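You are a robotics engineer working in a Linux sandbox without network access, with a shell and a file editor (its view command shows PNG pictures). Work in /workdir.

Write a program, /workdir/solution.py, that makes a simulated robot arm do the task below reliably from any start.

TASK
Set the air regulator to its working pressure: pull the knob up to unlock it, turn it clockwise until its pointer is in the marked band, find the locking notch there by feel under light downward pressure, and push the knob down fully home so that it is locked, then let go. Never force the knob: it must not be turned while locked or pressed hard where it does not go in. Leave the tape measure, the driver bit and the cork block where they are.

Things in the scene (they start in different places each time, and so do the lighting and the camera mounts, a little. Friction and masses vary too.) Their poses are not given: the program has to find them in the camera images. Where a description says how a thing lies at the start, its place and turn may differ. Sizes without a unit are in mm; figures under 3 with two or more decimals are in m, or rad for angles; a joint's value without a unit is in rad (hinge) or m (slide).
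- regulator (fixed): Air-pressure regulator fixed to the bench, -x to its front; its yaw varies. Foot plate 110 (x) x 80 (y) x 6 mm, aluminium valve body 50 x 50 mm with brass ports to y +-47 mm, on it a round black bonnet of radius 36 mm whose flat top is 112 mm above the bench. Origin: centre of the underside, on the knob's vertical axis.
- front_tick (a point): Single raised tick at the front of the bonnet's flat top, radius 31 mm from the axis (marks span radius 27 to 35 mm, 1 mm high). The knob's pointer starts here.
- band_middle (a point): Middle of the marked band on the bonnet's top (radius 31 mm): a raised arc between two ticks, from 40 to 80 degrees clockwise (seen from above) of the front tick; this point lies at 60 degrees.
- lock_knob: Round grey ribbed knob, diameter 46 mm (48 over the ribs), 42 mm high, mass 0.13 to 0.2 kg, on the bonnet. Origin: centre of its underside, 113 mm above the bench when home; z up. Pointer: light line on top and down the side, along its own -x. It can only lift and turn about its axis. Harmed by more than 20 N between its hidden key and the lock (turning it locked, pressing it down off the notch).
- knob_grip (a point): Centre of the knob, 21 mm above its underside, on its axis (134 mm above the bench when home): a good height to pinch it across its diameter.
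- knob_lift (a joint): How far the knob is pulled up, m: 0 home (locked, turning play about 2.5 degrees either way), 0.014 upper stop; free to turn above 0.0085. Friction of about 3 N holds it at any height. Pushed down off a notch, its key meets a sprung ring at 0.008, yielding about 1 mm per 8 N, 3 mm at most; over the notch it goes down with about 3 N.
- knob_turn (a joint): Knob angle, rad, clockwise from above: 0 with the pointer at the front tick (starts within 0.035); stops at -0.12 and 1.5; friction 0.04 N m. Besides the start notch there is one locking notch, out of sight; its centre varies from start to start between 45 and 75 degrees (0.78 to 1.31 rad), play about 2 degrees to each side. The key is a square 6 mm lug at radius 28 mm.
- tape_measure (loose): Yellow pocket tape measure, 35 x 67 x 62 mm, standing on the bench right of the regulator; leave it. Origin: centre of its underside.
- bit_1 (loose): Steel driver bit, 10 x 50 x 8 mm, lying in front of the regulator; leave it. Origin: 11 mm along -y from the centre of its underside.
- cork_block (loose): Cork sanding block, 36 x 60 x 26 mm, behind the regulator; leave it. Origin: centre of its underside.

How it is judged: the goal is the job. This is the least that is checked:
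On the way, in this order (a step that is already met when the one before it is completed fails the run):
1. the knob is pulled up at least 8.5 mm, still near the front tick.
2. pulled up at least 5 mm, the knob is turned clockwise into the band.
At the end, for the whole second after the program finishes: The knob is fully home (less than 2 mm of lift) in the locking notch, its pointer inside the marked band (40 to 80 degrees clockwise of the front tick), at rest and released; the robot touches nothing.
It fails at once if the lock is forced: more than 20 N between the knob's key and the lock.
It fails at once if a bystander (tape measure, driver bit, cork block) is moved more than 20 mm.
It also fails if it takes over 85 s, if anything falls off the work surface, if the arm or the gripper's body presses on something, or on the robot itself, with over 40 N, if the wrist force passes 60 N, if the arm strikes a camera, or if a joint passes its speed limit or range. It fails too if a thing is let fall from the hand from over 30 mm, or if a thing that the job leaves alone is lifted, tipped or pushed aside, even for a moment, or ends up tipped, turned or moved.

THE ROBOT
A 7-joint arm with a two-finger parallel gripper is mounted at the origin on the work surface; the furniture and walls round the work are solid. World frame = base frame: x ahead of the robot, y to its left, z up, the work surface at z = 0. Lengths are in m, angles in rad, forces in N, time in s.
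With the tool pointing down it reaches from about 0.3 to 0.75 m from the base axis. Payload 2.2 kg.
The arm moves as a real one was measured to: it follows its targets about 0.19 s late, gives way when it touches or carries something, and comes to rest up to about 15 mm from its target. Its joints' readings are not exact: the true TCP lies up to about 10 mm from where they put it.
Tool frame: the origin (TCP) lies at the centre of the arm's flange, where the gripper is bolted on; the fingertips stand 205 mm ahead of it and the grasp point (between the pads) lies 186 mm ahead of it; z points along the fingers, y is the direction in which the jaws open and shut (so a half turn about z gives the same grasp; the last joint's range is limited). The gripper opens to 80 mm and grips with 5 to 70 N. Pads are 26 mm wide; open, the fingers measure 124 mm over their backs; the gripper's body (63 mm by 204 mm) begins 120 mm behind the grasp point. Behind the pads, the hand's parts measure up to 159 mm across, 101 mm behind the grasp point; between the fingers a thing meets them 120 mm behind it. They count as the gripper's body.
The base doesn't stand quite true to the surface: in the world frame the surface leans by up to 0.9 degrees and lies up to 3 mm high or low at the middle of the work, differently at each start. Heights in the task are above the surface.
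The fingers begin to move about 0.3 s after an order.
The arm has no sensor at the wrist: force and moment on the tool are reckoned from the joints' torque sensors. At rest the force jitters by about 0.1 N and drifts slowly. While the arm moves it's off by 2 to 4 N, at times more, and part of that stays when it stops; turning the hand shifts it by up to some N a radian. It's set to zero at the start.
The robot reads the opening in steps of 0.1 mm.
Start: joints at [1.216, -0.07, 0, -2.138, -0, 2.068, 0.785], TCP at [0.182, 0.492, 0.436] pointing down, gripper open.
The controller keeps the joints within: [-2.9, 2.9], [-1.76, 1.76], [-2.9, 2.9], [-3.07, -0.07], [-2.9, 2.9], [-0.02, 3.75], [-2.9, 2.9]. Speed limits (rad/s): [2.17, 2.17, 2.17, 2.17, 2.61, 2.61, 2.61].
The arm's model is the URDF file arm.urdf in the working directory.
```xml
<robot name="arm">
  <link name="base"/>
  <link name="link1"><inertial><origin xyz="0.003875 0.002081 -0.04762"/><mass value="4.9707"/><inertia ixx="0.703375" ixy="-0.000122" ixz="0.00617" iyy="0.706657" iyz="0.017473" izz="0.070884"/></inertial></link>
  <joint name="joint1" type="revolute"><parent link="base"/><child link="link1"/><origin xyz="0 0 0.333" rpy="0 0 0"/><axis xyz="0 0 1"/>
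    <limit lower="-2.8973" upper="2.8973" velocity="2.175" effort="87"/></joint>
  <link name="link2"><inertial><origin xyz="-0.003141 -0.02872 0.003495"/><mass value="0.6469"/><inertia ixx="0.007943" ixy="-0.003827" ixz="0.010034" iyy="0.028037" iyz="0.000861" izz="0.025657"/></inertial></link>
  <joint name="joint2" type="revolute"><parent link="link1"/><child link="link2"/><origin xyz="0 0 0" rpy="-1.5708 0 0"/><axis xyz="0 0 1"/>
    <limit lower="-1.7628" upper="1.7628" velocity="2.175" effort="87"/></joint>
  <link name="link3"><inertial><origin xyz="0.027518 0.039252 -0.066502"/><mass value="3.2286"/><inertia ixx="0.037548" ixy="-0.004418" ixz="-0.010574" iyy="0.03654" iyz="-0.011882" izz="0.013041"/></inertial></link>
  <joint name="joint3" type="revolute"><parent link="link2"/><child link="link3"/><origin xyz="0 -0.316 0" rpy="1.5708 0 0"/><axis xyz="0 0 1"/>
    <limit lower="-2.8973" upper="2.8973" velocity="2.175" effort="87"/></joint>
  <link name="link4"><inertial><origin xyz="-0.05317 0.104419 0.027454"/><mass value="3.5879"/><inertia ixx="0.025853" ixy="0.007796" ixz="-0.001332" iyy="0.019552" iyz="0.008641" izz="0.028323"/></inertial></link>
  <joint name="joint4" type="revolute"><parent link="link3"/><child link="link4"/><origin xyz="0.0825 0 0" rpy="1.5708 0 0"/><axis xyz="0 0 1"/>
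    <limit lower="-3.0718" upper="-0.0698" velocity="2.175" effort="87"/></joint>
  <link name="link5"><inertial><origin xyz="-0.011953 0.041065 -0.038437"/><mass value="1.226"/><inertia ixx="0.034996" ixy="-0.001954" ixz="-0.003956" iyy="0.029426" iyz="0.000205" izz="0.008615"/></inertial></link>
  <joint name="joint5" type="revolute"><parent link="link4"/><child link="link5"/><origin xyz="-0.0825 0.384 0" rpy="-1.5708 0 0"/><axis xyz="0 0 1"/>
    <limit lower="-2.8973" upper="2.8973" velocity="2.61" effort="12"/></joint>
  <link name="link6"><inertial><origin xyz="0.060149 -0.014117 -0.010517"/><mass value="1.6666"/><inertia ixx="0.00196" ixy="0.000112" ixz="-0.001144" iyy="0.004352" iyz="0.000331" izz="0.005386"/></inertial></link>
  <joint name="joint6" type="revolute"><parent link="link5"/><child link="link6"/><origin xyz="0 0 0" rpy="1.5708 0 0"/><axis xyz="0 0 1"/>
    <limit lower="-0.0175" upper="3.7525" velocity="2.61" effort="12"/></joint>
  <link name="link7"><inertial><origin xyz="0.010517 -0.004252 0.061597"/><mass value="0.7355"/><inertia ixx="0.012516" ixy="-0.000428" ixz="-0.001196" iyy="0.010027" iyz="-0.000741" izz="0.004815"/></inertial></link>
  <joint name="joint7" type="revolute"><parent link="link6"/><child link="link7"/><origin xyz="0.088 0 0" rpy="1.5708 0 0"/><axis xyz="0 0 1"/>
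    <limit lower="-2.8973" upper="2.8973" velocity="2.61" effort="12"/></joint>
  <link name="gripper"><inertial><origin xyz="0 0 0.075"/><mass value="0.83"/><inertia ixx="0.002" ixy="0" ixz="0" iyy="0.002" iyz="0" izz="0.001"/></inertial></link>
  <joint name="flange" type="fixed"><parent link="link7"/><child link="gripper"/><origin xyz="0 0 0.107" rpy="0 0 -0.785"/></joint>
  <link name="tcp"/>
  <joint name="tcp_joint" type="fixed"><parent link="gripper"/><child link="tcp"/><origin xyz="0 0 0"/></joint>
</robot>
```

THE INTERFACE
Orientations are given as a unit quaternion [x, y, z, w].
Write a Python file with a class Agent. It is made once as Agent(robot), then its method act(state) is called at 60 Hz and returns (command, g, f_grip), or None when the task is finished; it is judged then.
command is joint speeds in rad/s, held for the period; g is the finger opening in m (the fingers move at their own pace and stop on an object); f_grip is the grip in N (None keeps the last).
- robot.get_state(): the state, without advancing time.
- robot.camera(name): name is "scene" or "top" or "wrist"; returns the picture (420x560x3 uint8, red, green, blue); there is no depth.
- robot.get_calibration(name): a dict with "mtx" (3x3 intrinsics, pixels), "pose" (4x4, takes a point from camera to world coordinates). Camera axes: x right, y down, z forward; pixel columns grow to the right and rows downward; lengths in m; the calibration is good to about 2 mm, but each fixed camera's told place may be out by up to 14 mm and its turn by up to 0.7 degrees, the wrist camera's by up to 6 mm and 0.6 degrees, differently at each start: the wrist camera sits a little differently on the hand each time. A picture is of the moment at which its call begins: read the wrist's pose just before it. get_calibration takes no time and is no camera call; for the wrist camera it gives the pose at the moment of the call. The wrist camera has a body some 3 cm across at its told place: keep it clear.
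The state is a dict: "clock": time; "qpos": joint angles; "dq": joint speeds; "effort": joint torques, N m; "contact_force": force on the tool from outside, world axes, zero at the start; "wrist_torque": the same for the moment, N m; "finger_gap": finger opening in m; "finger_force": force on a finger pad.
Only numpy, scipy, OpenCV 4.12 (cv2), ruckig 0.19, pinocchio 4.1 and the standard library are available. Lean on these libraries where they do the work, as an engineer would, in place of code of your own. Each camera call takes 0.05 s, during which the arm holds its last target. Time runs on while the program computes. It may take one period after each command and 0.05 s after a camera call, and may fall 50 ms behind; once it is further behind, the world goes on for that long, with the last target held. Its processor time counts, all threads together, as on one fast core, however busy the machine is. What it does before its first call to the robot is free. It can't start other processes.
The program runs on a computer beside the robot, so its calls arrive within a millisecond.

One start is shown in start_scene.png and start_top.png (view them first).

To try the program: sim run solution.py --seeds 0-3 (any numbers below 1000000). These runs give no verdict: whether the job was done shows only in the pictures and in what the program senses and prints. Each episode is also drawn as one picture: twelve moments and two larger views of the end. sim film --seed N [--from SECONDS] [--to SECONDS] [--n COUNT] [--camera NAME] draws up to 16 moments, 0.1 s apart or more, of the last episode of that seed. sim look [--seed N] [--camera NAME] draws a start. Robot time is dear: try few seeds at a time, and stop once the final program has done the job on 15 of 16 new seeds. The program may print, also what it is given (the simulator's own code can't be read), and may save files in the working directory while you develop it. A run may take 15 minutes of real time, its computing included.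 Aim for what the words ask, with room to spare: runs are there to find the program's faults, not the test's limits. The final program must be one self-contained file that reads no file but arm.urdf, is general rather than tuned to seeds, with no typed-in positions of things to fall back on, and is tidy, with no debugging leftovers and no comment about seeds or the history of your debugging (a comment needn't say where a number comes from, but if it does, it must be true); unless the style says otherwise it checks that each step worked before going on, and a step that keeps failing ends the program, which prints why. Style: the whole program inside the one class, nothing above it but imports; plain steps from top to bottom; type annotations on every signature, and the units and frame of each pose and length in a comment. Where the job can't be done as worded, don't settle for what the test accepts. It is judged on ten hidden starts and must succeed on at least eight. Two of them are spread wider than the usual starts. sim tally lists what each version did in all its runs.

View /workdir/start_scene.png

View /workdir/start_top.png

```bash
cd /workdir; ls -la; sim --help; sim run --help; sim look --help; sim film --help; nproc; python -V
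```

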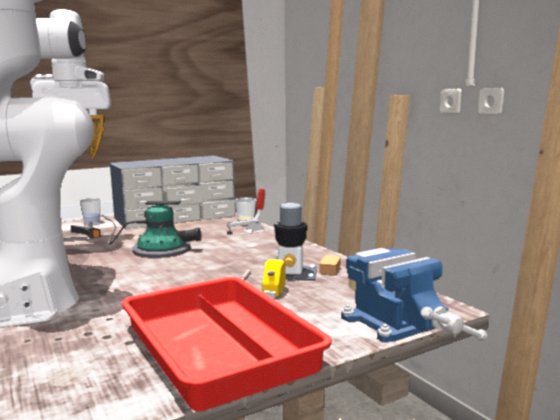

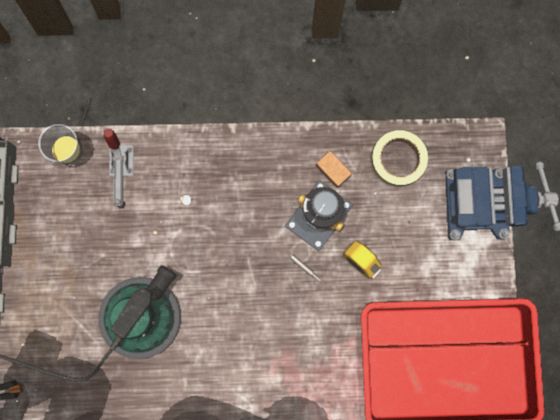

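```text
total 712
drwxr-xr-x  3 agent agent   4096 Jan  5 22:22 .
drwxr-xr-x 23 root  root    4096 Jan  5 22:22 ..
-rw-r--r--  1 agent agent   3563 Jan  1  1970 arm.urdf
drwxr-xr-x  2 agent agent   4096 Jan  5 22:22 pics
-rw-r--r--  1 agent agent 342513 Jan  1  1970 start_scene.png
-rw-r--r--  1 agent agent 365576 Jan  1  1970 start_top.png
usage: sim [-h] {run,look,film,tally} ...

positional arguments:
  {run,look,film,tally}

options:
  -h, --help            show this help message and exit
usage: sim run [-h] [--seeds SEEDS] [--film] program

positional arguments:
  program

options:
  -h, --help     show this help message and exit
  --seeds SEEDS
  --film
usage: sim look [-h] [--seed SEED] [--camera CAMERA]

options:
  -h, --help       show this help message and exit
  --seed SEED
  --camera CAMERA
usage: sim film [-h] [--seed SEED] [--from START] [--to STOP] [--n N]
                [--camera CAMERA]

options:
  -h, --help       show this help message and exit
  --seed SEED
  --from START
  --to STOP
  --n N
  --camera CAMERA
4
Python 3.13.15
```

```bash
cd /workdir; for s in 1 2 3 4 5 6; do sim look --seed $s --camera top; done; sim look --seed 1 --camera wrist;  sim look --seed 1; ls pics
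```

```text
picture: /workdir/pics/look_1.png
picture: /workdir/pics/look_2.png
picture: /workdir/pics/look_3.png
picture: /workdir/pics/look_4.png
picture: /workdir/pics/look_5.png
picture: /workdir/pics/look_6.png
picture: /workdir/pics/look_7.png
picture: /workdir/pics/look_8.png
look_1.png
look_2.png
look_3.png
look_4.png
look_5.png
look_6.png
look_7.png
look_8.png
```

```bash
cd /workdir; python -c "
import cv2,numpy as np
im=[cv2.imread(f'pics/look_{i}.png') for i in range(1,9)]
print([i.shape for i in im])
im=[cv2.resize(i,(560,420)) for i in im]+[np.zeros((420,560,3),np.uint8)]
cv2.imwrite('m.png',np.vstack([np.hstack(im[i:i+3]) for i in (0,3,6)]))"
```

View /workdir/m.png

```text
[(420, 560, 3), (420, 560, 3), (420, 560, 3), (420, 560, 3), (420, 560, 3), (420, 560, 3), (420, 560, 3), (420, 560, 3)]
```

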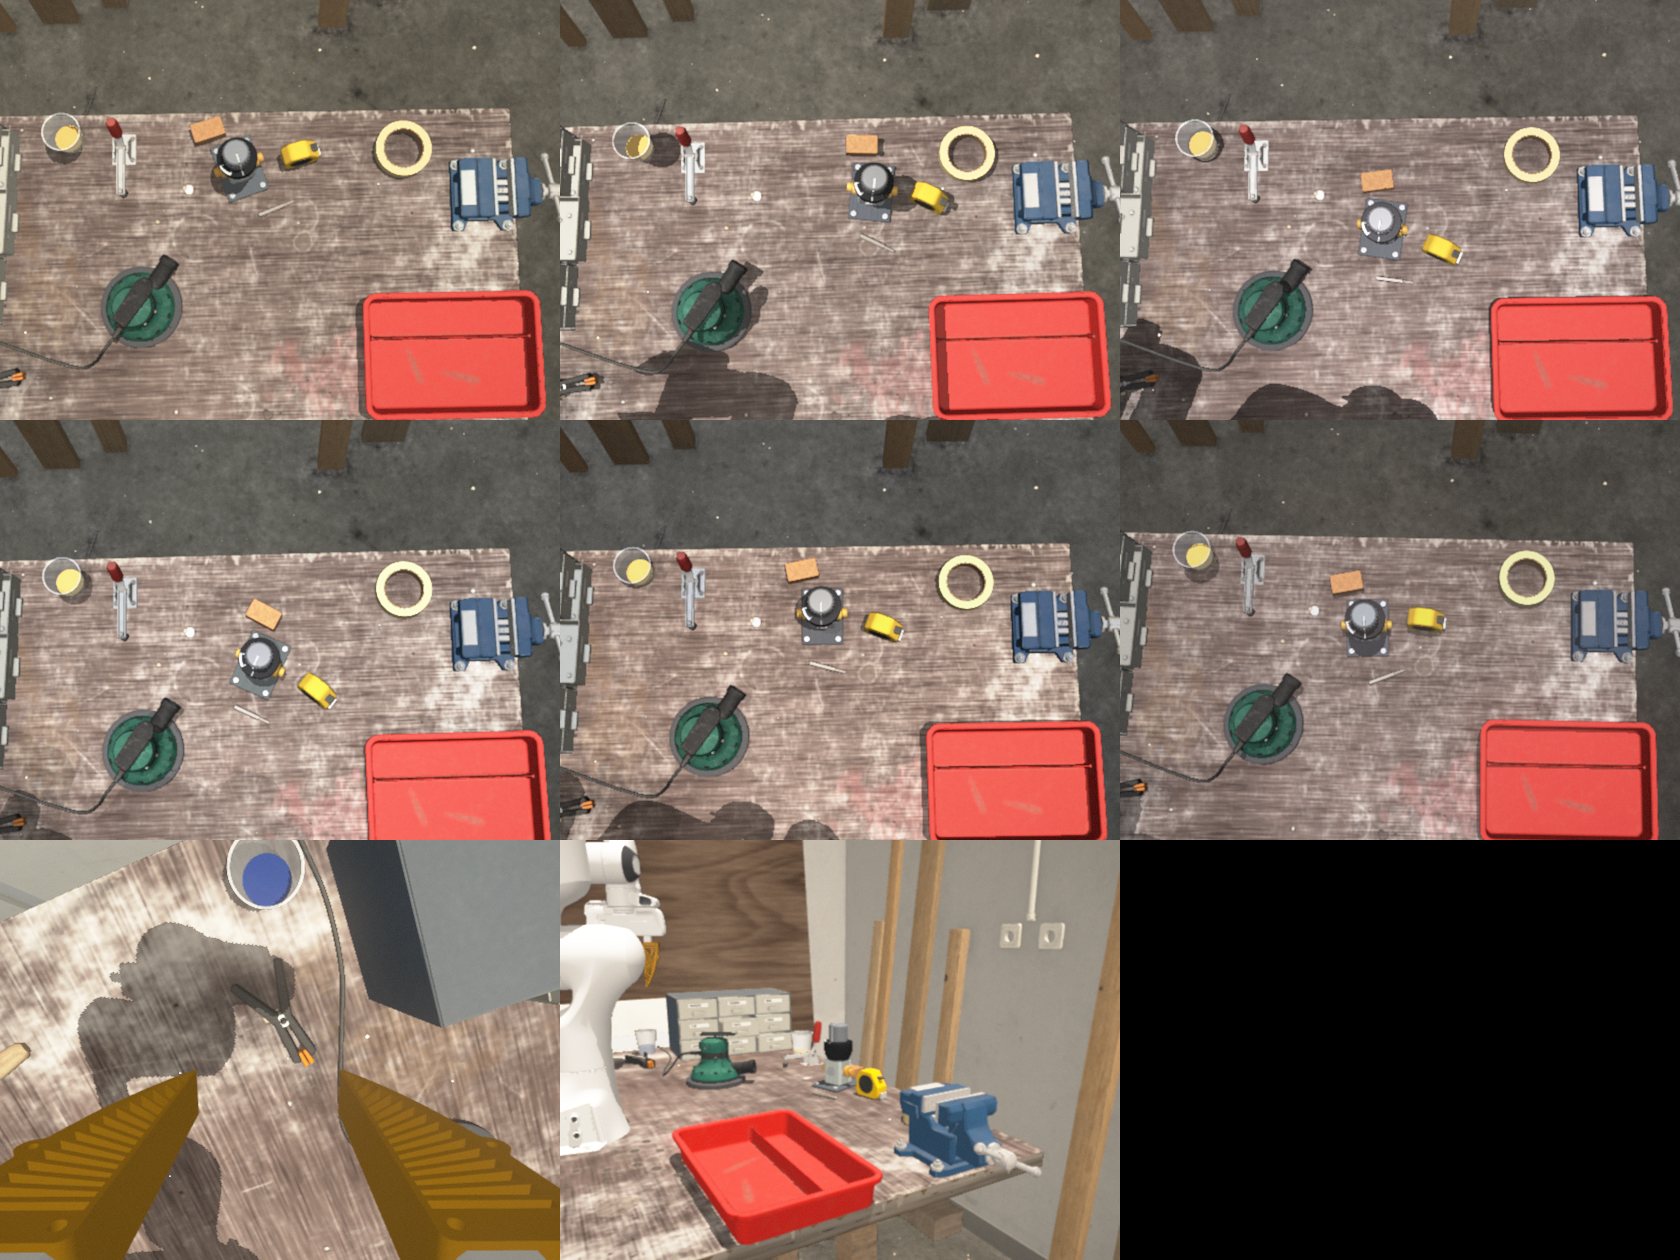

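```bash
cd /workdir; mkdir -p d; cat > probe0.py <<'E'
import numpy as np, cv2, pickle, time, os
class Agent:
    def __init__(s, robot): s.r=robot
    def act(s, st):
        d={n:(s.r.get_calibration(n), s.r.camera(n)) for n in ('top','scene','wrist')}
        d['st']=st
        k=len([f for f in os.listdir('/workdir/d') if f.startswith('s0_')])
        pickle.dump(d,open(f'/workdir/d/s0_{k}.pk','wb'))
        np.set_printoptions(precision=4,suppress=True)
        if k==0:
          print(st)
          for n in ('top','scene','wrist'): print(n,d[n][0])
        return None
E
sim run probe0.py --seeds 0-3; ls d pics
```

```text
seed 0: ran (1.45 s)
  peaks (forces smoothed over 0.04 s; joint_speed as a share of its limit): {'wrist_N': 0.03, 'joint_speed': 0.0}
seed 1: ran (1.45 s)
  peaks (forces smoothed over 0.04 s; joint_speed as a share of its limit): {'wrist_N': 0.03, 'joint_speed': 0.0}
  printed:
    {'clock': 0.0, 'qpos': array([ 1.216 , -0.0689,  0.    , -2.1383,  0.    ,  2.0677,  0.785 ]), 'dq': array([-0.0013, -0.    ,  0.0013,  0.0007,  0.0004,  0.0009,  0.0008]), 'effort': array([ -0.3358, -27.8078,  -0.4185,  22.8484,   0.5636,   2.4417,
             0.0459]), 'contact_force': array([0., 0., 0.]), 'wrist_torque': array([ 0.0035, -0.008 ,  0.0024]), 'finger_force': 0.0, 'finger_gap': 0.080442}
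    top {'mtx': array([[753.6008,   0.    , 277.967 ],
           [  0.    , 753.6008, 213.0624],
           [  0.    ,   0.    ,   1.    ]]), 'pose': array([[-0.0189, -0.9941,  0.1067,  0.3232],
           [-0.9998,  0.0188, -0.0022, -0.013 ],
           [ 0.0002, -0.1067, -0.9943,  1.3985],
           [ 0.    ,  0.    ,  0.    ,  1.    ]])}
    scene {'mtx': array([[502.746 ,   0.    , 266.208 ],
           [  0.    , 502.746 , 213.3014],
           [  0.    ,   0.    ,   1.    ]]), 'pose': array([[ 0.8704, -0.1245,  0.4763, -0.0413],
           [-0.4921, -0.1928,  0.8489, -1.0034],
           [-0.0138, -0.9733, -0.2291,  0.3647],
           [ 0.    ,  0.    ,  0.    ,  1.    ]])}
    wrist {'mtx': array([[343.0016,   0.    , 275.9365],
           [  0.    , 343.0016, 205.1609],
           [  0.    ,   0.    ,   1.    ]]), 'pose': array([[ 0.9377, -0.3381, -0.0801,  0.206 ],
           [-0.3475, -0.9121, -0.2174,  0.555 ],
           [ 0.0004,  0.2317, -0.9728,  0.4158],
           [ 0.    ,  0.    ,  0.    ,  1.    ]])}
seed 2: ran (1.45 s)
  peaks (forces smoothed over 0.04 s; joint_speed as a share of its limit): {'wrist_N': 0.04, 'joint_speed': 0.0}
seed 3: ran (1.45 s)
  peaks (forces smoothed over 0.04 s; joint_speed as a share of its limit): {'wrist_N': 0.05, 'joint_speed': 0.0}
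4 run
d:
s0_0.pk
s0_1.pk
s0_2.pk
s0_3.pk

pics:
look_1.png
look_2.png
look_3.png
look_4.png
look_5.png
look_6.png
look_7.png
look_8.png
```

```bash
cd /workdir; cat > a.py <<'E'
import pickle,cv2,numpy as np, pinocchio as pin
np.set_printoptions(precision=4,suppress=True)
m=pin.buildModelFromUrdf('arm.urdf');D=m.createData()
rows=[]
for k in range(4):
    d=pickle.load(open(f'd/s0_{k}.pk','rb'))
    pin.framesForwardKinematics(m,D,d['st']['qpos']);T=D.oMf[m.getFrameId('tcp')].homogeneous
    if k==0: print(T)
    print(np.linalg.inv(T)@d['wrist'][0]['pose'], d['wrist'][0]['mtx'].ravel(), d['top'][0]['pose'][:3,3],d['top'][0]['mtx'].ravel())
    rows.append(np.vstack([cv2.resize(d['top'][1][110:270,200:360,::-1],None,fx=3,fy=3,interpolation=cv2.INTER_CUBIC),cv2.resize(d['scene'][1][160:320,190:350,::-1],None,fx=3,fy=3,interpolation=cv2.INTER_CUBIC)]))
cv2.imwrite('m.png',np.hstack(rows))
E
python a.py
```

View /workdir/m.png

```text
[[ 0.3474  0.9377 -0.0006  0.1824]
 [ 0.9377 -0.3474 -0.0016  0.4924]
 [-0.0017 -0.     -1.      0.4356]
 [ 0.      0.      0.      1.    ]]
[[-0.0001 -0.9732 -0.23    0.067 ]
 [ 1.     -0.0002  0.0004  0.0004]
 [-0.0005 -0.23    0.9732  0.0197]
 [ 0.      0.      0.      1.    ]] [343.0016   0.     275.9365   0.     343.0016 205.1609   0.       0.
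   1.    ] [ 0.3232 -0.013   1.3985] [753.6008   0.     277.967    0.     753.6008 213.0624   0.       0.
   1.    ]
[[-0.0001 -0.9732 -0.23    0.067 ]
 [ 1.     -0.0002  0.0004  0.0004]
 [-0.0005 -0.23    0.9732  0.0197]
 [ 0.      0.      0.      1.    ]] [343.0016   0.     275.9365   0.     343.0016 205.1609   0.       0.
   1.    ] [ 0.2922 -0.0315  1.4223] [753.6008   0.     277.967    0.     753.6008 213.0624   0.       0.
   1.    ]
[[-0.0001 -0.9732 -0.23    0.067 ]
 [ 1.     -0.0002  0.0004  0.0004]
 [-0.0004 -0.23    0.9732  0.0197]
 [ 0.      0.      0.      1.    ]] [343.0016   0.     275.9365   0.     343.0016 205.1609   0.       0.
   1.    ] [ 0.3163 -0.0182  1.4101] [753.6008   0.     277.967    0.     753.6008 213.0624   0.       0.
   1.    ]
[[-0.0001 -0.9732 -0.23    0.067 ]
 [ 1.     -0.0002  0.0004  0.0004]
 [-0.0004 -0.23    0.9732  0.0197]
 [ 0.      0.      0.      1.    ]] [343.0016   0.     275.9365   0.     343.0016 205.1609   0.       0.
   1.    ] [ 0.2953 -0.0404  1.4331] [753.6008   0.     277.967    0.     753.6008 213.0624   0.       0.
   1.    ]
```

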